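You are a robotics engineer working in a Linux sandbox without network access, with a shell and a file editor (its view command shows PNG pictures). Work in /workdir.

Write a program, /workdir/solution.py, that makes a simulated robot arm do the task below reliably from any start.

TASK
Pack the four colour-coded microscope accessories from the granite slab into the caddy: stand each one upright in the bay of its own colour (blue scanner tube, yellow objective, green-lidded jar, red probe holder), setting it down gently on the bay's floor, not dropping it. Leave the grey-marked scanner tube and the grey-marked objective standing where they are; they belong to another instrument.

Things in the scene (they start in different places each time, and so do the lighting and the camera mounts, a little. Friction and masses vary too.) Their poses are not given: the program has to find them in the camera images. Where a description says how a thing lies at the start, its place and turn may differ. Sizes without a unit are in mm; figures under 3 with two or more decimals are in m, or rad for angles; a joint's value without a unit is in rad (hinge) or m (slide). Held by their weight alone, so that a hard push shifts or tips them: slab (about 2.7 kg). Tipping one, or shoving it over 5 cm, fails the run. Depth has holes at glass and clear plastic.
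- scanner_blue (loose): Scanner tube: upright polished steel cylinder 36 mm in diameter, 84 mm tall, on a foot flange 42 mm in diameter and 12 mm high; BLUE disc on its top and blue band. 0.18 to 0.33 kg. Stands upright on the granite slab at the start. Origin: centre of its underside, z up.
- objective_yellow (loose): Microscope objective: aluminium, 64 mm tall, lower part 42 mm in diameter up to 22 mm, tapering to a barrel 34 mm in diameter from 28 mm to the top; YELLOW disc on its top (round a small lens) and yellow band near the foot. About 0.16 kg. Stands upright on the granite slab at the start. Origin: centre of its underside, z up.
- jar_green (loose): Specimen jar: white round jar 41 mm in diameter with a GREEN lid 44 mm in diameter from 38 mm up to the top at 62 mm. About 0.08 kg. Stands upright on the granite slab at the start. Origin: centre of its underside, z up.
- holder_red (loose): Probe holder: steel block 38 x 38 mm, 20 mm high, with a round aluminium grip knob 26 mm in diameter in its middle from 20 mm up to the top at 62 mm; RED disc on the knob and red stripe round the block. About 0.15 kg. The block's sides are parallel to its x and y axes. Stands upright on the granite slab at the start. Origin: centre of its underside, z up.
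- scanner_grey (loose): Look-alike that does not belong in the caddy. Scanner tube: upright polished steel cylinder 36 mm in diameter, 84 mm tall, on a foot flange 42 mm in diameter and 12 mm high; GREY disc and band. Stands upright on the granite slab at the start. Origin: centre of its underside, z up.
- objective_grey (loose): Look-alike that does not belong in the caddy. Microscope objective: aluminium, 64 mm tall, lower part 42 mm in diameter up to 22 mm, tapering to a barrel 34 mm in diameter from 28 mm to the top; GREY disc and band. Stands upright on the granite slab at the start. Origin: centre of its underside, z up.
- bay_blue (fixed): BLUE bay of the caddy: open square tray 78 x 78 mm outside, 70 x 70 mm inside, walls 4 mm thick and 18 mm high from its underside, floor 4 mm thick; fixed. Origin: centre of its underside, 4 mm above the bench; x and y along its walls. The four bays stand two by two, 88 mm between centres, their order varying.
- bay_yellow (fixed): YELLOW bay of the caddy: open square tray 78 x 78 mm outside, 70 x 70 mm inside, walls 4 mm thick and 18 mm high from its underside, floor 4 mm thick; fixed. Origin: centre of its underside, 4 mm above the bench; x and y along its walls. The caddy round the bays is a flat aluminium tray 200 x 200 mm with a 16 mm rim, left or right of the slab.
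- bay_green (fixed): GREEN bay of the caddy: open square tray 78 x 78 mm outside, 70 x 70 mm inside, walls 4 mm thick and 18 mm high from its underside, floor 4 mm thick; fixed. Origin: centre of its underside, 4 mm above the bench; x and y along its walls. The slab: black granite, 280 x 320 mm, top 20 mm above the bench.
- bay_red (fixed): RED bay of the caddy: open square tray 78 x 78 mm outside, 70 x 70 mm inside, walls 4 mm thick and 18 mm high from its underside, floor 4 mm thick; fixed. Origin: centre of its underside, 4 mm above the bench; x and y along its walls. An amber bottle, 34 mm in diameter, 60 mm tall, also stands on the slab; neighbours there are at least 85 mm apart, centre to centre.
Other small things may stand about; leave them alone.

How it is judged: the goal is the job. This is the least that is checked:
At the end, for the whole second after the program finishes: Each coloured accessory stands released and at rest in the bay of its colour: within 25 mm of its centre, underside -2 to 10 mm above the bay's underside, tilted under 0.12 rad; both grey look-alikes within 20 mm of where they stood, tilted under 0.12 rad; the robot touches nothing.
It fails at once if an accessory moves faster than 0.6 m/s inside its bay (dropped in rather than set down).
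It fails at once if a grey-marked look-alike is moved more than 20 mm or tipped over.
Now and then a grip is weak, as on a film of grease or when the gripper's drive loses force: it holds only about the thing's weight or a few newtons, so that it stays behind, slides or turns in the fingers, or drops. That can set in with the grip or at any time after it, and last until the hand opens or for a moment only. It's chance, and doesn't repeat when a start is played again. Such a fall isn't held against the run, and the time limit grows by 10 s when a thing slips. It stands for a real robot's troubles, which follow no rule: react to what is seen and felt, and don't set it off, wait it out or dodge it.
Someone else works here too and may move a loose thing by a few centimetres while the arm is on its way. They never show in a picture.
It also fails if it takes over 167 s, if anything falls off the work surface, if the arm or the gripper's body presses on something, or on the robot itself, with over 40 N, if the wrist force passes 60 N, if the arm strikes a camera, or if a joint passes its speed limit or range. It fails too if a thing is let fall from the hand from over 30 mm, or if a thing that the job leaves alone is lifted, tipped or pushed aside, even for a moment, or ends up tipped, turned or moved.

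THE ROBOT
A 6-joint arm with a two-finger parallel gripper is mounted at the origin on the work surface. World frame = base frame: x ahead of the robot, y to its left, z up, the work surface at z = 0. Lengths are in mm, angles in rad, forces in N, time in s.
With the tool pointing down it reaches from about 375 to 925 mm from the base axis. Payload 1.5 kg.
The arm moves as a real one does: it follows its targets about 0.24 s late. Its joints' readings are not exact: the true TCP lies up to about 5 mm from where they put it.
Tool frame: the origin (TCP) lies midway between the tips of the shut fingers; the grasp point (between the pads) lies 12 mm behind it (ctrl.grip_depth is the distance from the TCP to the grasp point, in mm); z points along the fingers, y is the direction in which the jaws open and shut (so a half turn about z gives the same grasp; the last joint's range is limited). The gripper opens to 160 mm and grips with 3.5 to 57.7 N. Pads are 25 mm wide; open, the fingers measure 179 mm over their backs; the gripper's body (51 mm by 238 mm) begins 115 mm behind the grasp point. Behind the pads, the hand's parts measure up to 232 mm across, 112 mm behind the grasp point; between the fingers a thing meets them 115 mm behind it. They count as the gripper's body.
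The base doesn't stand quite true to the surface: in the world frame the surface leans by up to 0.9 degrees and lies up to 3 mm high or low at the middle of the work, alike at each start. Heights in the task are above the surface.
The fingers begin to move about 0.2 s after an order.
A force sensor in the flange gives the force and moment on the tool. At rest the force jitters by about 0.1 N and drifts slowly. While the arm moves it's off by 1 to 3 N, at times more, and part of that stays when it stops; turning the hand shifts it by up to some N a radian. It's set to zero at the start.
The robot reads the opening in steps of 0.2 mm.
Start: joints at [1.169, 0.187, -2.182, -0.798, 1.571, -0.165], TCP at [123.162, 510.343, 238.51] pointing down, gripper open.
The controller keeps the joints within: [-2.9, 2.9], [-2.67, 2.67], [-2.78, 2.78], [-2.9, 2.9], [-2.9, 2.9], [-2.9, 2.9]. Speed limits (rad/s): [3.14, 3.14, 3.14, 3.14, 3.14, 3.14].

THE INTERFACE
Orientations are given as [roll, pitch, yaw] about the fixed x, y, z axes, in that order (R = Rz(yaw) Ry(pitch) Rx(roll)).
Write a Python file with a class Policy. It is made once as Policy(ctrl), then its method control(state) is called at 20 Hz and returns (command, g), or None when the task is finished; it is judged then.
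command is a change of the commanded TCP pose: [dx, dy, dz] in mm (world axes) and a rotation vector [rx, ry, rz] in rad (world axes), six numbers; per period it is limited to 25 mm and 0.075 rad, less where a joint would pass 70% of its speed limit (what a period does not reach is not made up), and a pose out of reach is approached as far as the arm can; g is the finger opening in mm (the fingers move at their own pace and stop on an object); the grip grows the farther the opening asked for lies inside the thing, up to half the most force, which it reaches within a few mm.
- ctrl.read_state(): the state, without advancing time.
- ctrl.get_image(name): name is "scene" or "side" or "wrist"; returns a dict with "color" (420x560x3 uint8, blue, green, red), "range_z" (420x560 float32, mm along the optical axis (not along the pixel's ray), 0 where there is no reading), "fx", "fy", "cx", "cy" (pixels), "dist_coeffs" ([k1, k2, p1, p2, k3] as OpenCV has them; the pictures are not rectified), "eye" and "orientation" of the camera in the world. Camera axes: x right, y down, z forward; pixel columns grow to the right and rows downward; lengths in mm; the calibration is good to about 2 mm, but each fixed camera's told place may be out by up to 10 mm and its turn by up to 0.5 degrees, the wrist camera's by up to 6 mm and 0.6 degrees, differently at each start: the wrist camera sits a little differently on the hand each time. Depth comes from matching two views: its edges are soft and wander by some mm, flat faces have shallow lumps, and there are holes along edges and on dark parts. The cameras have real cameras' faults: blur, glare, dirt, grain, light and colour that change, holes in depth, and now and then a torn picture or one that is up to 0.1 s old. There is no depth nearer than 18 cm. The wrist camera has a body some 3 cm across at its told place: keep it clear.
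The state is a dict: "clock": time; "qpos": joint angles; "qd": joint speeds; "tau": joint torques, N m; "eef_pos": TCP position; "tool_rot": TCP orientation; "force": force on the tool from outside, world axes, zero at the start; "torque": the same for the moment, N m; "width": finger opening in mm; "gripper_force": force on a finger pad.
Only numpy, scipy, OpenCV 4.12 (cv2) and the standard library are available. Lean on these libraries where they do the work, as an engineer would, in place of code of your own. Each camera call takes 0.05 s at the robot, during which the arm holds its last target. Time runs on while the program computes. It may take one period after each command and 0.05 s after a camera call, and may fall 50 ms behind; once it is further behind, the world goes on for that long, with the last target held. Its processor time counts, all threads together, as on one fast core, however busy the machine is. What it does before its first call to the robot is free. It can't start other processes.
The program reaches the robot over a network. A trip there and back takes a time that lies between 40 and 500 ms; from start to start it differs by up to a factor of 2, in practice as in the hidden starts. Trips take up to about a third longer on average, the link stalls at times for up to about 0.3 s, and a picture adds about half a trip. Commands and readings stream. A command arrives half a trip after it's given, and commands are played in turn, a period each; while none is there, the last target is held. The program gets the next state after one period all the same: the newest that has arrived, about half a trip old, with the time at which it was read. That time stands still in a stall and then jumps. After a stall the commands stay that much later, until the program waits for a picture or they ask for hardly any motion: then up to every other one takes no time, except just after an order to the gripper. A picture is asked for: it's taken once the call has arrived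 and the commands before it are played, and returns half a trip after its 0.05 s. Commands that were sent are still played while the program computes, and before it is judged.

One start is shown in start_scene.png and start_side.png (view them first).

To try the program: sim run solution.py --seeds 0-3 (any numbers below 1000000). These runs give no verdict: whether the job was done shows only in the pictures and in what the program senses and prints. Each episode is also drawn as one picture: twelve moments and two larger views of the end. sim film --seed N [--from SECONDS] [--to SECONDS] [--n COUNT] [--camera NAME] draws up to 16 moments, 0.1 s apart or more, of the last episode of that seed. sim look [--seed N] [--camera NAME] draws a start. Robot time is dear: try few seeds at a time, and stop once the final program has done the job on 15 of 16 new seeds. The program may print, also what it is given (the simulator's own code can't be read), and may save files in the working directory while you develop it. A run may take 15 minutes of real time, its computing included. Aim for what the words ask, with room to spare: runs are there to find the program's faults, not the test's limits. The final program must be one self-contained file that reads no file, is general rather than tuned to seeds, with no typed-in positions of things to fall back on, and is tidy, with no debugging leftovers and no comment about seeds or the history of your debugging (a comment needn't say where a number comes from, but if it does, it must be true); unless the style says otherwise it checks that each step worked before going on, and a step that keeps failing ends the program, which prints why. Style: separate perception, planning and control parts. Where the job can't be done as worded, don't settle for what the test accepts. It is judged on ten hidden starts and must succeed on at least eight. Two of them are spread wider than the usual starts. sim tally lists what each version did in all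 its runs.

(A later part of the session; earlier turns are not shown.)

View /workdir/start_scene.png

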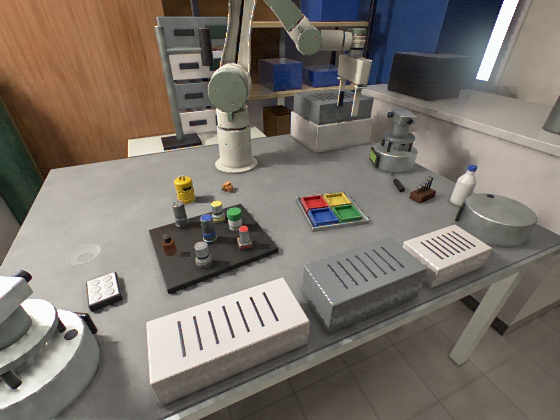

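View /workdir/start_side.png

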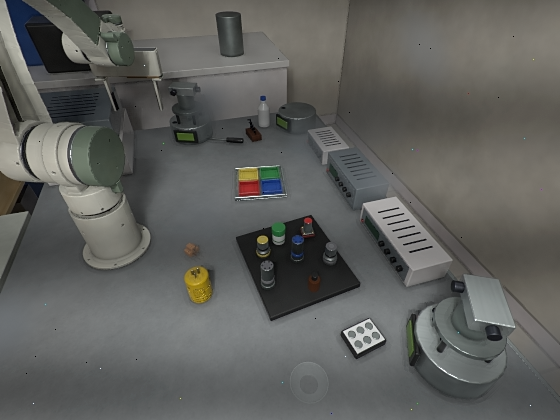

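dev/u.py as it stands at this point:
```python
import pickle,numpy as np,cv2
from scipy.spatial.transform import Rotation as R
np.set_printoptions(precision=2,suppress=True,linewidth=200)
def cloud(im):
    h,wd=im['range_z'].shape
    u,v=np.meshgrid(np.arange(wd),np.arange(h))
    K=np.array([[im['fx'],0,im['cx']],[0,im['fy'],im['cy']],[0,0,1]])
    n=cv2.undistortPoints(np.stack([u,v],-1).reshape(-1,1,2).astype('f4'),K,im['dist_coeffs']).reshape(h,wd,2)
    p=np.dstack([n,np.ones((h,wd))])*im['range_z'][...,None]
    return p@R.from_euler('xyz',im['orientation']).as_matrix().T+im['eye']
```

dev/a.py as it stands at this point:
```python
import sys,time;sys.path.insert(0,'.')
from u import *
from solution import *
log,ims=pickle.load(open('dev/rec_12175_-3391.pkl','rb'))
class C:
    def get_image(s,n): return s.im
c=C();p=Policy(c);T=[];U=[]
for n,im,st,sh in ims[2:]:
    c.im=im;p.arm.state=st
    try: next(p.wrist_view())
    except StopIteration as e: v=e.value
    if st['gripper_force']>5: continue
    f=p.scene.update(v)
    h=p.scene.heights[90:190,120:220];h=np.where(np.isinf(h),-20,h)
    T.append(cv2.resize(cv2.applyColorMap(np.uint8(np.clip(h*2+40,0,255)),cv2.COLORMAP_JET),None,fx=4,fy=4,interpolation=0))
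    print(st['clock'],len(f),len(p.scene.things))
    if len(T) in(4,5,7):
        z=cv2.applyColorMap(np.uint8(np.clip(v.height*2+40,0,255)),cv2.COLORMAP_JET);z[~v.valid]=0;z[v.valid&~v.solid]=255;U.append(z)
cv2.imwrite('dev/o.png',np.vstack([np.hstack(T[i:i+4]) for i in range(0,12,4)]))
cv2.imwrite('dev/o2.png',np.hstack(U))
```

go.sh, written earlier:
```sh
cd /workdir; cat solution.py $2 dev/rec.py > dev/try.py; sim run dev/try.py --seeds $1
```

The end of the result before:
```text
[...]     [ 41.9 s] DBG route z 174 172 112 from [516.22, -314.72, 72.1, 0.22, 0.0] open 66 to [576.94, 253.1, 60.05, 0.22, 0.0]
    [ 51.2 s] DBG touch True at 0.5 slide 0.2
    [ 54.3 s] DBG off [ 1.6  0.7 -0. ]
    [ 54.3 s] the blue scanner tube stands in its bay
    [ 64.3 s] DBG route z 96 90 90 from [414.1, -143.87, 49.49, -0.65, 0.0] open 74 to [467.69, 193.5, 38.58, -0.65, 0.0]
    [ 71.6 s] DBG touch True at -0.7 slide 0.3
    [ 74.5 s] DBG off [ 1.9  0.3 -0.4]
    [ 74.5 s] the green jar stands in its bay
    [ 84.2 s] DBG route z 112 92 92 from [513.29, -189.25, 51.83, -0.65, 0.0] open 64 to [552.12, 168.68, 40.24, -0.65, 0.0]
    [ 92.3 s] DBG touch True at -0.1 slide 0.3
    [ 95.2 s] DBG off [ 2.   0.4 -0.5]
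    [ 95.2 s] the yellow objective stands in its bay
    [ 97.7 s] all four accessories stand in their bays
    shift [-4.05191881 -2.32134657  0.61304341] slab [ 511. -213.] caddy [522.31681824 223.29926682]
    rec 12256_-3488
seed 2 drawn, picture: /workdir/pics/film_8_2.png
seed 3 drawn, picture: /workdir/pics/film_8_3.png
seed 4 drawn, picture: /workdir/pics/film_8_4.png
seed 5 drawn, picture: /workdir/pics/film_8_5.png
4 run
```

```bash
cd /workdir; cat > dev/a.py <<'E'
import sys,time;sys.path.insert(0,'.')
from u import *
log,ims=pickle.load(open('dev/rec_12354_-3297.pkl','rb'))
for st,p,g in log[::3]:
    if 84.5<st['clock']<96.5: print('%.2f'%st['clock'],st['eef_pos'],st['force'],round(g,1),round(st['width'],1),round(st['gripper_force'],1))
E
python3 dev/a.py
cat > dev/drop.py <<'E'

_Q=Policy
class Policy(_Q):
    """test harness: opens the fingers briefly in mid-carry"""
    def __init__(s,c):
        _Q.__init__(s,c); s.t=0; s.done=set(); s.k=None; s.pulse=0; s.rng=None
    def place(s,grasp):
        s.k=grasp; s.frac=s.rng.uniform(.15,.9)
        yield from _Q.place(s,grasp)
    def control(s,st):
        r=_Q.control(s,st)
        if r is None: return r
        if s.rng is None: s.rng=np.random.default_rng(int(abs(s.slab).sum()))
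        g=s.k
        if g and g.kind not in s.done and len(s.done)<2 and st['gripper_force']>10:
            bay=s.scene.bays[g.kind.colour]
            if distance(s.arm.pose,g.pose)>s.frac*distance(bay,g.pose):
                s.done.add(g.kind); s.pulse=5; s.say('INJECT drop %s at %s'%(g.kind.name,s.arm.pose.round()))
        if s.pulse:
            s.pulse-=1; return r[0],2*g.kind.radius+2
        return r
E
rm dev/rec_*; sh dev/go.sh 4-6 dev/drop.py
```

```text
84.60 [545.34 335.72  72.14] [-1.44 -1.05 -0.47] 24.0 48.0 0.0
84.74 [545.34 335.72  72.14] [-2.   -0.77 -0.06] 24.0 38.1 0.0
84.91 [545.35 335.67  72.13] [-1.2  -1.37 -0.34] 24.0 34.7 28.9
85.06 [545.35 335.67  72.12] [-1.33 -0.8  -0.19] 24.0 34.7 28.8
85.18 [545.35 335.67  72.12] [-1.22 -0.83 -0.23] 24.0 34.7 28.9
85.35 [545.35 335.67  72.12] [-1.13 -1.15 -0.3 ] 24.0 34.7 28.8
85.51 [545.23 335.65  72.13] [-1.68 -0.6  -1.45] 24.0 34.7 28.8
85.66 [543.91 335.08  74.83] [-1.08 -0.55 -3.38] 24.0 34.7 28.9
85.79 [544.37 335.32  82.38] [-1.43 -0.81 -3.57] 24.0 34.7 28.8
85.94 [545.41 335.77  90.24] [-0.99 -1.52 -2.68] 24.0 34.7 28.8
86.09 [545.31 335.71  93.06] [-1.84 -1.15 -2.71] 24.0 34.7 28.8
86.26 [545.02 335.58  93.42] [-1.55 -1.02 -3.17] 24.0 34.7 28.8
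86.88 [545.31 335.71  94.1 ] [-1.2  -0.98 -2.97] 24.0 34.7 28.8
87.05 [545.32 335.72  94.11] [-1.33 -1.07 -2.72] 24.0 34.7 28.8
87.18 [545.32 335.72  94.12] [-1.26 -1.08 -2.95] 24.0 34.7 28.9
87.35 [545.14 335.63  94.39] [-1.18 -0.75 -3.19] 24.0 34.7 28.8
87.48 [544.78 335.42  97.11] [-1.72 -0.67 -3.62] 24.0 34.7 28.8
87.64 [545.24 335.67 107.65] [-1.67 -1.74 -3.68] 24.0 34.7 28.9
87.80 [545.37 335.73 123.33] [-1.12 -0.16 -2.87] 24.0 34.7 28.8
87.94 [545.81 335.92 139.95] [-1.25 -0.84 -2.41] 24.0 34.7 28.9
88.10 [546.05 336.05 155.91] [-1.57 -1.52 -2.12] 24.0 34.7 28.9
88.23 [545.72 335.89 163.26] [-1.5  -1.23 -2.42] 24.0 34.7 28.9
88.40 [545.09 335.6  166.07] [-1.33 -1.13 -2.98] 24.0 34.7 28.9
88.54 [545.14 335.06 166.72] [-1.78 -0.2  -3.02] 24.0 34.7 28.8
88.70 [550.89 326.94 167.15] [-2.4   0.64 -1.65] 24.0 34.7 28.9
88.85 [557.96 311.21 157.79] [-1.12 -0.51 -2.14] 24.0 34.7 28.8
89.00 [563.75 291.18 142.32] [-1.53 -0.88 -2.47] 24.0 34.7 28.8
89.12 [567.98 275.02 130.84] [-1.54  0.11 -2.25] 24.0 34.7 28.8
89.29 [570.17 248.27 115.35] [-1.47 -0.11 -3.72] 24.0 34.7 28.9
89.43 [569.99 224.38 111.27] [-0.6  -0.73 -2.99] 24.0 34.7 28.8
89.60 [565.49 195.54 110.38] [-1.4  -0.72 -2.77] 24.0 34.7 28.9
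89.74 [558.66 171.48 110.5 ] [-0.31 -1.32 -1.98] 24.0 34.7 28.9
89.90 [548.44 145.34 110.74] [-0.76 -1.13 -2.67] 24.0 34.7 28.8
90.05 [537.06 121.26 110.99] [-0.24 -0.14 -2.06] 24.0 34.7 28.9
90.20 [524.69  97.64 111.23] [-1.26 -0.66 -2.68] 24.0 34.7 28.8
90.33 [513.33  76.82 111.44] [-1.97 -0.9  -2.9 ] 24.0 34.7 28.8
90.49 [499.93  52.02 111.64] [-0.69 -0.31 -2.81] 24.0 34.7 28.8
90.64 [487.87  28.17 111.81] [-0.79 -0.84 -3.  ] 24.0 34.7 28.8
90.79 [477.08   3.97 111.93] [-1.65 -1.1  -1.87] 24.0 34.7 28.9
90.95 [468.53 -18.87 112.  ] [-1.22 -1.55 -2.64] 24.0 34.7 28.9
91.09 [464.27 -31.49 112.05] [-0.89 -1.55 -2.56] 24.0 34.7 28.9
91.23 [461.94 -35.76 111.78] [-1.12 -1.29 -2.37] 24.0 34.7 28.8
91.39 [461.11 -36.73 111.7 ] [-0.84 -1.39 -2.77] 24.0 34.7 28.8
92.03 [460.49 -37.43 111.56] [-1.   -0.74 -2.89] 24.0 34.7 28.9
92.19 [460.48 -37.45 111.56] [-0.74 -0.35 -2.4 ] 24.0 34.7 28.8
92.36 [460.48 -37.46 111.55] [-1.2  -0.44 -2.63] 24.0 34.7 28.8
92.49 [460.47 -37.46 111.55] [-1.34 -0.76 -2.94] 24.0 34.7 28.8
92.65 [461.08 -37.58 111.74] [-0.68 -0.53 -2.26] 24.0 34.7 28.9
92.79 [461.08 -37.57 108.5 ] [-1.13 -0.89 -1.79] 24.0 34.7 28.8
92.96 [460.82 -37.54  99.9 ] [-0.84  0.02 -1.89] 24.0 34.7 28.8
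93.11 [460.57 -37.49  90.04] [-1.17 -1.23 -2.69] 24.0 34.7 28.8
93.26 [460.43 -37.47  80.49] [-0.75 -1.32 -2.71] 24.0 34.7 28.9
93.39 [460.22 -37.41  74.41] [-1.42 -0.98 -3.38] 24.0 34.7 28.8
93.56 [460.57 -37.49  71.85] [-1.78 -1.31 -3.22] 24.0 34.7 28.8
93.68 [460.79 -37.55  71.54] [-1.33 -0.84 -2.6 ] 24.0 34.7 28.9
93.86 [460.71 -37.52  71.23] [-1.38 -1.18 -2.77] 24.0 34.7 28.9
94.01 [460.6  -37.49  71.03] [-0.85 -1.29 -2.41] 24.0 34.7 28.8
94.15 [460.54 -37.47  70.92] [-1.36 -0.83 -2.81] 24.0 34.7 28.8
94.31 [460.5  -37.46  70.86] [-1.34 -1.38 -2.64] 24.0 34.7 28.9
94.46 [460.59 -37.48  70.72] [-1.14 -0.8  -2.01] 24.0 34.7 28.9
94.61 [460.52 -37.47  69.6 ] [-0.88 -0.58 -2.27] 24.0 34.7 28.8
94.76 [460.46 -37.45  68.14] [-0.71 -0.86 -2.54] 24.0 34.7 28.8
94.91 [460.37 -37.43  66.92] [-0.99 -0.84 -2.23] 24.0 34.7 28.9
95.05 [460.55 -37.47  66.41] [-0.92 -0.93 -2.25] 24.0 34.7 28.8
95.20 [461.49 -37.64  66.09] [-2.8  -0.51  4.65] 24.0 34.7 28.9
95.34 [462.83 -37.85  66.04] [-4.1  -0.21 13.33] 36.0 34.7 28.9
95.50 [464.   -38.02  66.  ] [-4.69  0.36 19.13] 48.0 34.7 28.9
95.66 [464.48 -38.1   66.  ] [-3.58  0.11 18.44] 56.0 34.7 28.9
95.81 [462.76 -37.91  66.14] [-0.25 -1.54  3.83] 56.0 34.7 28.9
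95.96 [460.34 -37.28  65.07] [-1.27 -1.06 -0.73] 56.0 37.8 0.0
96.09 [460.35 -37.33  65.35] [-1.16 -0.99 -0.27] 56.0 48.0 0.0
96.22 [460.37 -37.39  65.56] [-0.74 -1.25 -0.22] 56.0 55.2 0.0
96.38 [460.4  -37.41  65.7 ] [-0.61 -1.25 -0.53] 56.0 55.9 0.0
seed 4: ran (73.68 s, 1.25 s of it while the program computed)
  peaks (forces smoothed over 0.04 s; joint_speed as a share of its limit): {'wrist_N': 14.58, 'joint_speed': 0.36}
  printed:
    [ 18.9 s] DBG route z 149 89 88 from [621.94, 149.02, 49.49, 0.14, 0.0] open 64 to [573.43, -362.68, 36.19, 0.14, 0.0]
    [ 21.5 s] INJECT drop objective at [631. -85. 102.   0.   0.]
    [ 22.9 s] objective: it slipped out of the fingers
    [ 25.2 s] the objective leans by 96 degrees
    [ 33.8 s] objective: the fingers met something on the way in
    [ 38.1 s] the objective leans by 96 degrees
    [ 46.9 s] objective: the fingers met something on the way in
    [ 50.9 s] the objective leans by 96 degrees
    [ 59.5 s] objective: the fingers met something on the way in
    [ 63.6 s] the objective leans by 96 degrees
    [ 72.2 s] objective: the fingers met something on the way in
    [ 72.2 s] giving up: the objective is not in its bay after 5 attempts
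    shift [-1.0438402  -0.99779266  0.14031021] slab [541.  75.] caddy [ 539.02873993 -310.83158875]
    rec 12331_-3204
seed 5: ran (152.56 s, 0.79 s of it while the program computed)
  peaks (forces smoothed over 0.04 s; joint_speed as a share of its limit): {'wrist_N': 14.46, 'joint_speed': 0.52}
  printed:
    [ 25.4 s] DBG touch False at -5.0 slide 22.1
    [ 25.4 s] the probe holder has reached the floor's level without pressing on it
    [ 27.2 s] probe holder: it slid 22 mm in the fingers as it was lifted
    [ 39.4 s] DBG route z 149 95 90 from [446.2, -230.94, 49.32, 0.72, 0.0] open 56 to [492.73, 277.94, 37.76, 1.3, 0.0]
    [ 43.2 s] INJECT drop probe holder at [477. 182.  95.   1.   0.]
    [ 44.5 s] probe holder: it slipped out of the fingers
    [ 47.4 s] the probe holder leans by 78 degrees
    [ 56.2 s] DBG route z 95 95 95 from [497.5, 176.04, 28.67, -0.27, 0.68] open 40 to [494.15, 282.76, 43.53, 1.28, -0.68]
    [ 63.6 s] DBG touch True at 3.7 slide 3.4
    [ 67.8 s] DBG off [ 0.3 -2.1 -0.1]
    [ 67.8 s] the red probe holder stands in its bay
    [ 78.4 s] DBG route z 174 172 112 from [515.65, -313.92, 71.46, 1.28, 0.0] open 66 to [577.14, 253.07, 59.4, 1.28, 0.0]
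    [ 81.5 s] INJECT drop scanner tube at [548. -16. 161.   1.   0.]
    [ 82.8 s] scanner tube: it slipped out of the fingers
    [ 85.8 s] the scanner tube leans by 93 degrees
    [ 95.0 s] DBG route z 167 167 167 from [603.11, 60.84, 10.84, 0.91, 0.71] open 50 to [578.01, 259.3, 66.47, 1.43, -0.91]
    [103.8 s] DBG touch True at 2.7 slide 1.6
    [108.2 s] DBG off [ 0.3 -2.4  0. ]
    [108.2 s] the blue scanner tube stands in its bay
    [117.8 s] DBG route z 90 90 90 from [412.72, -142.22, 48.87, 1.43, 0.0] open 74 to [467.86, 193.53, 37.96, 1.17, 0.0]
    [125.0 s] DBG touch True at -0.6 slide 0.4
    [127.9 s] DBG off [ 1.4  0.2 -0.5]
    [127.9 s] the green jar stands in its bay
    [137.4 s] DBG route z 97 91 91 from [512.69, -187.92, 51.18, 1.17, 0.0] open 64 to [552.27, 168.65, 39.61, 1.17, 0.0]
    [145.3 s] DBG touch True at -0.1 slide 0.2
    [148.2 s] DBG off [ 1.1 -0.1 -0.4]
    [148.2 s] the yellow objective stands in its bay
    [150.6 s] all four accessories stand in their bays
    shift [-3.87095188 -2.25497547  1.2676841 ] slab [ 511. -213.] caddy [522.49838257 223.29680252]
    rec 12256_-3488
seed 6: ran (86.48 s, 1.27 s of it while the program computed)
  peaks (forces smoothed over 0.04 s; joint_speed as a share of its limit): {'wrist_N': 8.21, 'joint_speed': 0.44}
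  printed:
    [ 19.1 s] DBG route z 152 113 89 from [609.28, 248.95, 49.97, -0.47, 0.0] open 56 to [603.76, -291.02, 37.26, -0.54, 0.0]
    [ 22.3 s] INJECT drop probe holder at [640. -54.  92.  -1.   0.]
    [ 23.7 s] probe holder: it slipped out of the fingers
    [ 35.8 s] DBG route z 94 94 94 from [636.4, -44.07, 29.14, -1.56, 0.0] open 56 to [603.76, -291.02, 37.26, -1.54, 0.0]
    [ 43.4 s] DBG touch True at 0.0 slide 9.1
    [ 46.4 s] DBG off [ 1.1 -0.8 -0. ]
    [ 46.4 s] the red probe holder stands in its bay
    [ 55.8 s] DBG route z 170 159 113 from [464.55, 195.39, 72.48, -0.84, 0.0] open 66 to [516.3, -281.29, 60.05, -0.84, 0.0]
    [ 58.2 s] INJECT drop scanner tube at [527.  17. 170.  -1.   0.]
    [ 59.5 s] scanner tube: it slipped out of the fingers
    [ 62.0 s] the scanner tube leans by 92 degrees
    [ 64.3 s] scanner tube: there is no room to grip it
    [ 67.8 s] the scanner tube leans by 92 degrees
    [ 71.2 s] scanner tube: there is no room to grip it
    [ 74.7 s] the scanner tube leans by 91 degrees
    [ 77.9 s] scanner tube: there is no room to grip it
    [ 81.4 s] the scanner tube leans by 91 degrees
    [ 84.6 s] scanner tube: there is no room to grip it
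    [ 84.6 s] giving up: the scanner tube is not in its bay after 5 attempts
    shift [ 0.1788823 -2.6950574  8.5281098] slab [565. 129.] caddy [ 564.89260864 -242.42725754]
    rec 12200_-3415
seed 4 drawn, picture: /workdir/pics/film_11_4.png
seed 5 drawn, picture: /workdir/pics/film_11_5.png
seed 6 drawn, picture: /workdir/pics/film_11_6.png
3 run
```

View /workdir/pics/film_11_4.png

View /workdir/pics/film_11_6.png

```bash
cd /workdir; cat > dev/a.py <<'E'
import sys,time;sys.path.insert(0,'.')
from u import *
log,ims=pickle.load(open('dev/rec_12331_-3204.pkl','rb'))
for st,p,g in log[::2]:
    if 29<st['clock']<34: print('%.2f'%st['clock'],p,st['eef_pos'],st['force'],round(g,1),round(st['width'],1),round(st['gripper_force'],1))
log,ims=pickle.load(open('dev/rec_12256_-3488.pkl','rb'))
for st,p,g in log[::3]:
    if 16.5<st['clock']<27: print('%.2f'%st['clock'],st['eef_pos'],st['force'],round(g,1),round(st['width'],1),round(st['gripper_force'],1))
E
python3 dev/a.py
```

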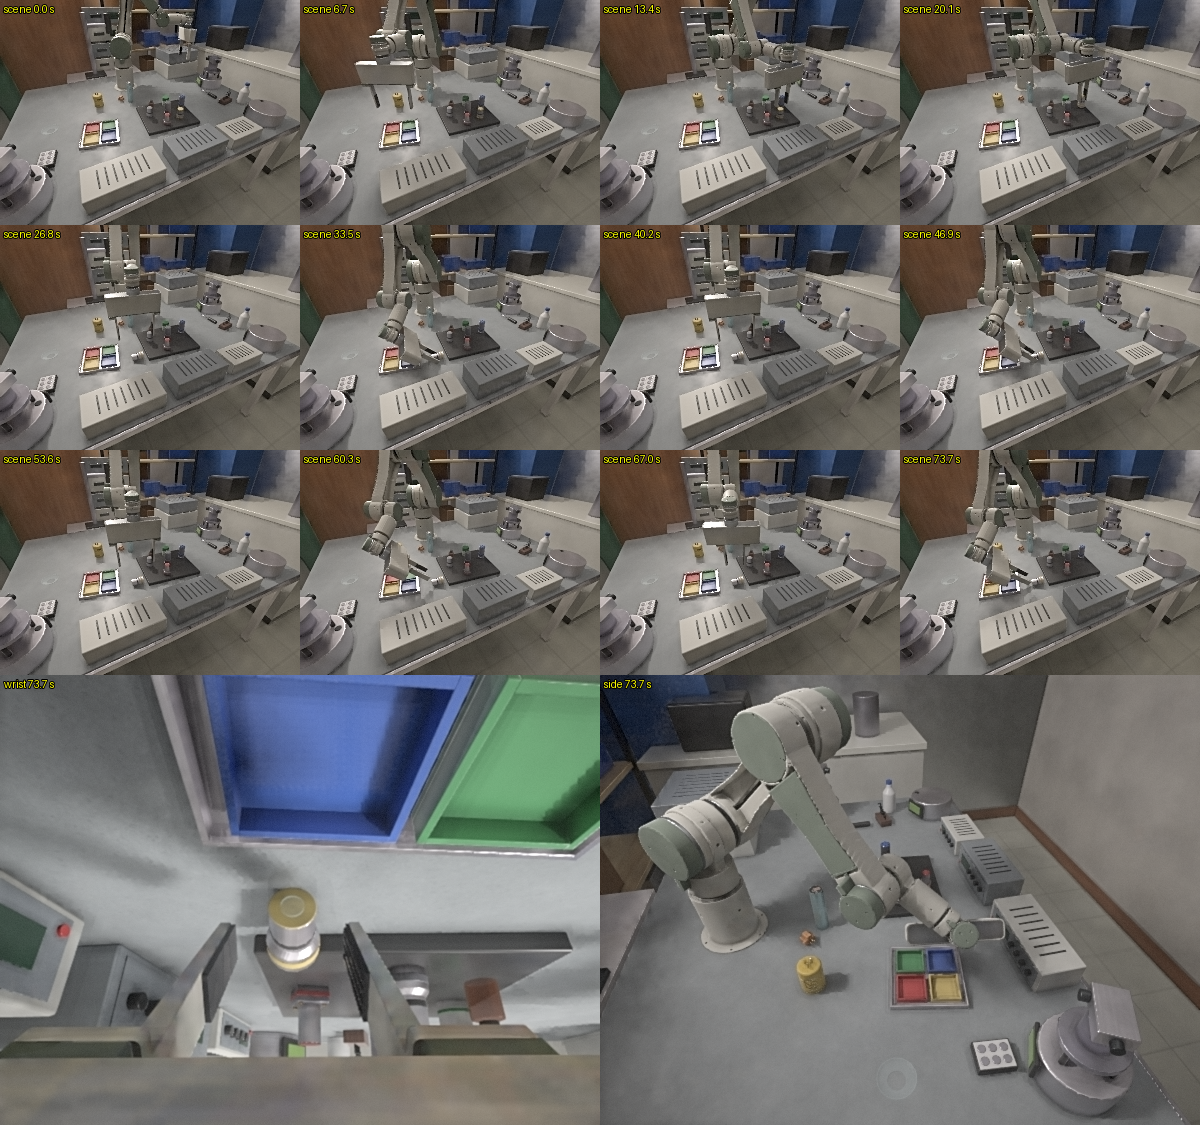

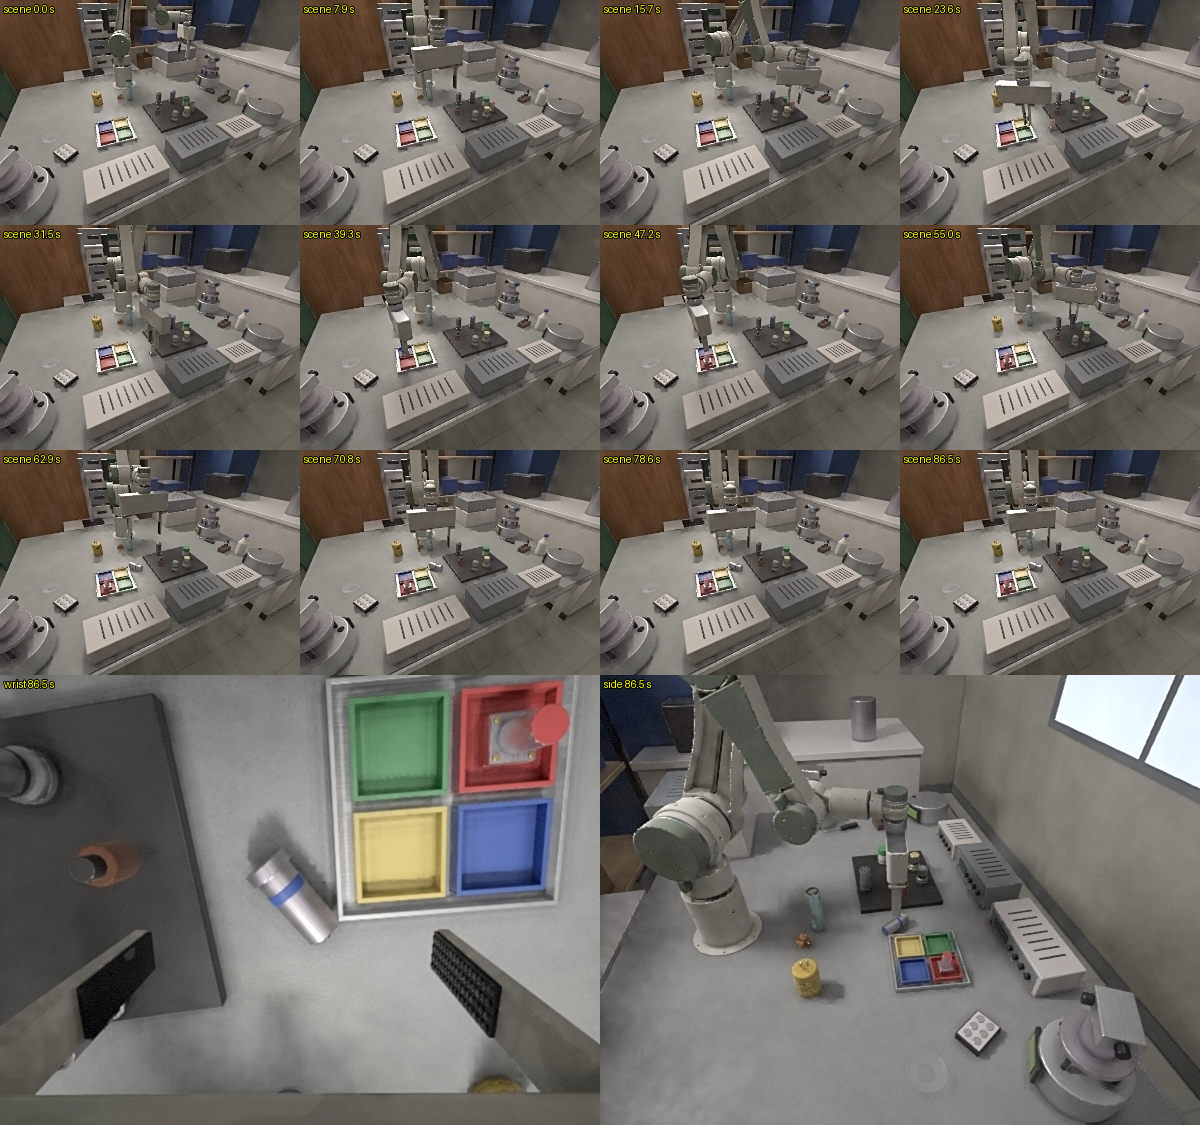

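```text
29.09 [ 620.06 -163.19  111.66   -1.37    0.64] [ 618.82 -145.63  121.36] [3.28 4.06 0.68] 64 64.1 0.0
29.18 [ 620.38 -166.6   109.27   -1.48    0.69] [ 618.75 -148.75  119.06] [3.46 3.99 0.86] 64 64.1 0.0
29.28 [ 620.51 -169.94  106.92   -1.58    0.75] [ 618.85 -152.17  116.54] [3.25 2.78 0.73] 64 64.1 0.0
29.38 [ 620.39 -172.77  104.94   -1.66    0.8 ] [ 619.09 -155.6   114.01] [3.88 3.65 1.09] 64 64.1 0.0
29.49 [ 620.22 -174.42  103.78   -1.71    0.82] [ 619.5  -159.41  111.34] [ 3.82  3.59 -0.3 ] 64 64.1 0.0
29.59 [ 620.15 -174.93  103.42   -1.73    0.83] [ 620.39 -163.23  109.5 ] [4.09 2.21 1.08] 64 64.1 0.0
29.69 [ 620.15 -174.96  103.08   -1.73    0.83] [ 620.09 -166.58  106.71] [5.33 2.23 0.94] 64 64.1 0.0
29.77 [ 620.15 -174.96   98.75   -1.73    0.83] [ 619.58 -169.44  104.54] [4.21 1.3  1.03] 64 64.1 0.0
29.89 [ 620.15 -174.96   88.53   -1.73    0.83] [ 618.52 -172.42  102.21] [3.76 0.79 0.96] 64 64.1 0.0
29.99 [ 620.15 -174.96   76.64   -1.73    0.83] [ 618.58 -173.68  101.69] [4.22 1.36 0.45] 64 64.1 0.0
30.07 [ 620.15 -174.96   64.75   -1.73    0.83] [ 619.69 -174.24  102.26] [4.11 1.98 0.61] 64 64.1 0.0
30.19 [ 620.15 -174.96   54.53   -1.73    0.83] [ 621.34 -174.98  100.67] [4.34 1.63 1.99] 64 64.1 0.0
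30.29 [ 620.15 -174.96   50.2    -1.73    0.83] [ 621.27 -174.94   93.62] [4.   1.88 1.3 ] 64 64.1 0.0
30.38 [ 620.15 -174.96   49.88   -1.73    0.83] [ 620.52 -174.59   83.88] [4.15 2.14 0.11] 64 64.1 0.0
30.49 [ 620.15 -174.96   49.88   -1.73    0.83] [ 620.13 -174.54   71.57] [4.53 2.39 1.02] 64 64.1 0.0
30.59 [ 620.15 -174.96   49.88   -1.73    0.83] [ 619.74 -174.47   61.15] [4.47 1.55 0.92] 64 64.1 0.0
30.69 [ 620.15 -174.96   49.88   -1.73    0.83] [ 619.42 -174.34   54.31] [ 4.15  1.73 -0.25] 64 64.1 0.0
30.78 [ 620.15 -174.96   49.88   -1.73    0.83] [ 619.95 -174.71   51.98] [3.88 1.84 1.13] 64 64.1 0.0
30.88 [ 620.15 -174.96   49.88   -1.73    0.83] [ 620.45 -175.1    51.32] [4.32 1.74 0.59] 64 64.1 0.0
30.99 [ 620.15 -174.96   49.88   -1.73    0.83] [ 620.58 -175.21   50.94] [3.88 1.65 0.68] 64 64.1 0.0
31.09 [ 620.15 -174.96   49.88   -1.73    0.83] [ 620.56 -175.21   50.64] [4.   1.59 0.68] 64 64.1 0.0
31.19 [ 620.26 -174.27   49.25   -1.73    0.83] [ 620.43 -175.12   50.36] [4.42 1.49 0.48] 64 64.1 0.0
31.29 [ 620.68 -171.67   46.85   -1.73    0.83] [ 620.3  -175.01   50.13] [3.97 1.54 0.96] 64 64.1 0.0
31.39 [ 621.21 -168.39   43.82   -1.73    0.83] [ 620.27 -175.     50.04] [4.07 1.49 0.76] 64 64.1 0.0
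31.49 [ 621.74 -165.11   40.79   -1.73    0.83] [ 620.27 -175.     49.97] [4.33 1.63 0.57] 64 64.1 0.0
31.59 [ 622.16 -162.51   38.39   -1.73    0.83] [ 620.42 -175.02   49.65] [4.08 1.15 0.42] 64 64.1 0.0
31.69 [ 622.27 -161.82   37.76   -1.73    0.83] [ 620.51 -174.35   48.21] [3.91 0.71 1.18] 64 64.1 0.0
31.79 [ 622.36 -161.32   37.29   -1.73    0.83] [ 620.76 -171.26   45.63] [4.05 1.53 0.16] 64 64.1 0.0
31.89 [ 622.73 -159.02   35.17   -1.73    0.83] [ 621.15 -167.72   42.7 ] [4.18 1.27 0.49] 64 64.1 0.0
31.99 [ 623.3  -155.51   31.93   -1.73    0.83] [ 621.53 -164.55   40.1 ] [4.47 1.14 0.99] 64 64.1 0.0
32.09 [ 623.88 -151.91   28.6    -1.73    0.83] [ 621.81 -162.74   38.57] [3.6  1.66 0.92] 64 64.1 0.0
32.19 [ 624.46 -148.3    25.28   -1.73    0.83] [ 622.45 -162.13   38.  ] [3.84 1.   0.67] 64 64.1 0.0
32.29 [ 625.05 -144.7    21.95   -1.73    0.83] [ 623.05 -160.8    36.75] [3.77 1.19 0.72] 64 64.1 0.0
32.39 [ 625.63 -141.09   18.62   -1.73    0.83] [ 623.25 -157.9    34.09] [4.22 1.27 0.68] 64 64.1 0.0
32.49 [ 626.22 -137.49   15.29   -1.73    0.83] [ 623.52 -154.36   30.82] [3.83 1.04 0.35] 64 64.1 0.0
32.59 [ 626.78 -133.98   12.05   -1.73    0.83] [ 624.07 -150.83   27.58] [3.76 1.38 0.91] 64 64.1 0.0
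32.69 [ 627.15 -131.69    9.94   -1.73    0.83] [ 624.7  -147.31   24.34] [3.64 1.53 0.85] 64 64.1 0.0
32.79 [ 627.24 -131.18    9.47   -1.73    0.83] [ 625.3  -143.77   21.07] [3.71 1.8  1.21] 64 64.1 0.0
32.89 [ 627.24 -131.18    9.47   -1.73    0.83] [ 625.9  -140.22   17.79] [3.95 1.2  0.71] 64 64.1 0.0
32.98 [ 627.24 -131.18    9.47   -1.73    0.83] [ 626.36 -136.97   14.8 ] [3.72 1.29 0.8 ] 64 64.1 0.0
33.09 [ 627.24 -131.18    9.47   -1.73    0.83] [ 626.62 -133.69   11.8 ] [3.66 1.45 0.89] 64 64.1 0.0
33.19 [ 627.24 -131.18    9.47   -1.73    0.83] [ 626.92 -132.53   10.5 ] [1.79 0.02 4.93] 64 64.1 2.2
33.29 [ 627.06 -132.27   10.48   -1.73    0.83] [ 627.08 -132.54   10.35] [-0.53 -0.8   8.46] 64 64.1 3.7
33.38 [ 625.82 -139.94   17.55   -1.73    0.83] [ 627.12 -132.55   10.29] [-1.35 -1.25  9.48] 64 64.1 4.3
33.49 [ 624.4  -148.69   25.63   -1.73    0.83] [ 627.14 -132.56   10.27] [-1.92 -0.88  9.43] 64 64.1 4.6
33.59 [ 622.98 -157.45   33.71   -1.73    0.83] [ 627.15 -132.56   10.27] [-1.84 -0.81  9.73] 64 64.1 4.7
33.69 [ 621.56 -166.2    41.8    -1.73    0.83] [ 626.99 -132.47   10.45] [ 1.52 -1.48  6.7 ] 64 64.1 2.9
33.78 [ 620.32 -173.86   48.87   -1.73    0.83] [ 625.24 -133.21   12.2 ] [4.65 2.99 0.2 ] 64 64.1 0.0
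33.84 [ 620.15 -174.96   50.22   -1.73    0.83] [ 624.55 -136.84   15.43] [ 4.83  3.13 -0.63] 64 64.1 0.0
33.84 [ 620.15 -174.96   54.85   -1.73    0.83] [ 624.55 -136.84   15.43] [ 4.83  3.13 -0.63] 64 64.1 0.0
16.67 [ 446.15 -232.16   49.94] [ 2.99 -1.71  0.13] 49.0 55.9 0.0
16.82 [ 446.2  -232.2    49.73] [ 2.83 -1.89  0.24] 38.5 55.9 0.0
16.97 [ 446.15 -232.16   49.55] [ 3.06 -1.82  0.59] 28.0 55.9 0.0
17.12 [ 446.11 -232.13   49.43] [ 2.64 -2.11  0.34] 17.5 54.5 0.0
17.27 [ 446.08 -232.11   49.37] [ 3.   -1.58  0.17] 14.0 44.8 0.0
17.42 [ 446.07 -232.1    49.35] [ 2.36 -1.98  0.28] 14.0 34.5 0.0
17.57 [ 446.02 -232.19   49.35] [ 2.56 -1.95 -0.15] 14.0 25.3 28.9
17.72 [ 446.02 -232.2    49.35] [ 2.82 -2.01  0.07] 14.0 25.3 28.8
17.87 [ 446.04 -232.18   49.35] [ 2.43 -1.63 -0.09] 14.0 25.8 4.6
18.00 [ 446.07 -232.19   49.35] [ 2.44 -1.97 -0.18] 14.0 25.8 4.6
18.14 [ 446.08 -232.2    49.35] [ 2.81 -1.81  0.23] 14.0 25.8 4.6
18.32 [ 445.8  -232.07   51.21] [ 2.46 -1.87 -0.88] 14.0 25.8 4.6
18.47 [ 446.38 -232.37   58.29] [ 3.36 -1.48 -1.2 ] 14.0 25.8 4.6
18.62 [ 446.9  -232.7    66.34] [ 2.66 -1.56 -0.16] 14.0 25.8 4.6
18.77 [ 446.75 -232.6    70.28] [ 2.79 -1.82 -0.24] 14.0 25.8 4.6
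18.91 [ 446.36 -232.41   70.96] [ 3.   -2.18 -0.43] 14.0 25.8 4.6
19.48 [ 446.05 -232.17   71.28] [ 2.99 -2.07 -0.18] 14.0 25.8 4.6
19.65 [ 446.08 -232.17   71.32] [ 2.7  -2.17 -0.7 ] 14.0 25.8 4.6
19.80 [ 446.1  -232.17   71.34] [ 3.3  -2.03  0.  ] 14.0 25.8 4.6
19.93 [ 446.11 -232.16   71.34] [ 3.04 -2.19 -0.56] 14.0 25.8 4.6
20.08 [ 446.12 -232.16   71.34] [ 3.03 -2.46 -0.02] 14.0 25.8 4.6
20.24 [ 446.48 -232.3    70.41] [ 2.57 -2.02  0.  ] 14.0 25.8 4.6
20.39 [ 446.33 -232.24   68.64] [ 2.9  -2.28  0.59] 14.0 25.8 4.6
20.55 [ 446.28 -232.22   67.69] [ 2.87 -2.15  0.33] 14.0 25.8 4.6
20.70 [ 446.32 -232.24   67.19] [ 3.23 -2.45  0.31] 14.0 25.8 4.6
20.85 [ 446.26 -232.21   65.93] [ 3.04 -2.43  0.84] 14.0 25.8 4.6
20.98 [ 446.17 -232.17   64.63] [ 2.96 -2.18  0.62] 14.0 25.8 4.6
21.14 [ 446.17 -232.18   63.75] [ 2.91 -2.4   0.85] 14.0 25.8 4.6
21.29 [ 446.27 -232.22   62.92] [ 3.49 -2.57  0.69] 14.0 25.8 4.6
21.45 [ 446.21 -232.2    61.55] [ 3.48 -2.31  0.4 ] 14.0 25.8 4.6
21.59 [ 446.15 -232.18   60.43] [ 3.06 -2.38  0.24] 14.0 25.8 4.6
21.75 [ 446.21 -232.2    59.57] [ 3.07 -2.23  0.87] 14.0 25.8 4.6
21.90 [ 446.21 -232.2    58.49] [ 3.1  -1.96  0.44] 14.0 25.8 4.6
22.04 [ 446.15 -232.18   57.34] [ 3.21 -2.44  0.43] 14.0 25.8 4.6
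22.19 [ 446.1  -232.16   56.28] [ 2.9  -2.03  0.25] 14.0 25.8 4.6
22.35 [ 446.11 -232.17   55.27] [ 3.3  -1.81  0.5 ] 14.0 25.8 4.6
22.50 [ 446.06 -232.15   54.13] [ 2.62 -2.23  0.77] 14.0 25.8 4.6
22.65 [ 445.97 -232.11   52.94] [ 2.6  -1.96  0.62] 14.0 25.8 4.6
22.78 [ 445.94 -232.1    52.06] [ 2.62 -2.01  0.66] 14.0 25.8 4.6
22.95 [ 445.9  -232.09   50.92] [ 2.74 -1.98  0.51] 14.0 25.8 4.6
23.10 [ 445.92 -232.1    49.77] [ 2.81 -2.24  0.  ] 14.0 25.8 4.6
23.24 [ 446.01 -232.13   48.81] [ 2.47 -2.43  0.45] 14.0 25.8 4.6
23.39 [ 446.09 -232.12   48.47] [ 2.5  -2.14  0.92] 14.0 25.8 4.6
23.55 [ 446.22 -232.17   48.3 ] [ 2.02 -2.16  0.58] 14.0 25.8 4.6
23.70 [ 446.27 -232.19   47.52] [ 2.38 -2.84  0.3 ] 14.0 25.8 4.6
23.85 [ 446.18 -232.13   46.79] [ 2.87 -3.04  0.01] 14.0 25.8 4.6
23.99 [ 446.19 -232.13   46.55] [ 2.83 -2.81  0.34] 14.0 25.8 4.6
24.15 [ 446.26 -232.16   46.09] [ 2.16 -3.15  0.32] 14.0 25.8 4.6
24.27 [ 446.23 -232.15   45.45] [ 2.18 -3.07  0.56] 14.0 25.8 4.6
24.44 [ 446.19 -232.09   44.83] [ 2.47 -2.6   0.11] 14.0 25.8 4.6
24.60 [ 446.21 -232.1    44.54] [ 2.23 -2.43  0.27] 14.0 25.8 4.6
24.75 [ 446.22 -232.11   44.43] [ 2.41 -2.35  0.12] 14.0 25.8 4.6
24.90 [ 446.22 -232.1    44.41] [ 2.76 -2.55  0.5 ] 14.0 25.8 4.6
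25.05 [ 446.22 -232.11   44.4 ] [ 2.52 -1.99  0.22] 14.0 25.8 4.6
25.20 [ 446.22 -232.11   44.39] [ 2.5  -2.62  0.32] 14.0 25.8 4.6
25.35 [ 446.22 -232.11   44.39] [ 2.57 -2.37 -0.05] 14.0 25.8 4.6
25.50 [ 446.22 -232.11   44.39] [ 2.51 -2.65  0.06] 22.0 25.8 4.6
25.64 [ 446.22 -232.11   44.39] [ 2.82 -2.56  0.48] 34.0 25.8 4.6
25.80 [ 446.22 -232.11   44.39] [ 2.45 -2.6  -0.12] 46.0 25.8 4.6
25.93 [ 446.22 -232.12   44.39] [ 2.27 -2.5   0.05] 46.0 25.5 28.9
26.09 [ 446.3  -231.93   44.35] [ 2.53 -2.05 -0.1 ] 46.0 27.2 0.0
26.24 [ 446.27 -231.95   44.34] [ 2.92 -2.12 -0.33] 46.0 37.8 0.0
26.40 [ 446.26 -231.92   44.33] [ 2.84 -2.24  0.14] 46.0 45.5 0.0
26.53 [ 446.27 -231.93   44.34] [ 2.97 -2.14 -0.07] 46.0 46.0 0.0
26.70 [ 446.26 -231.91   44.33] [ 3.07 -1.94  0.2 ] 46.0 46.0 0.0
26.82 [ 446.26 -231.92   44.33] [ 2.89 -2.19  0.2 ] 46.0 46.0 0.0
```

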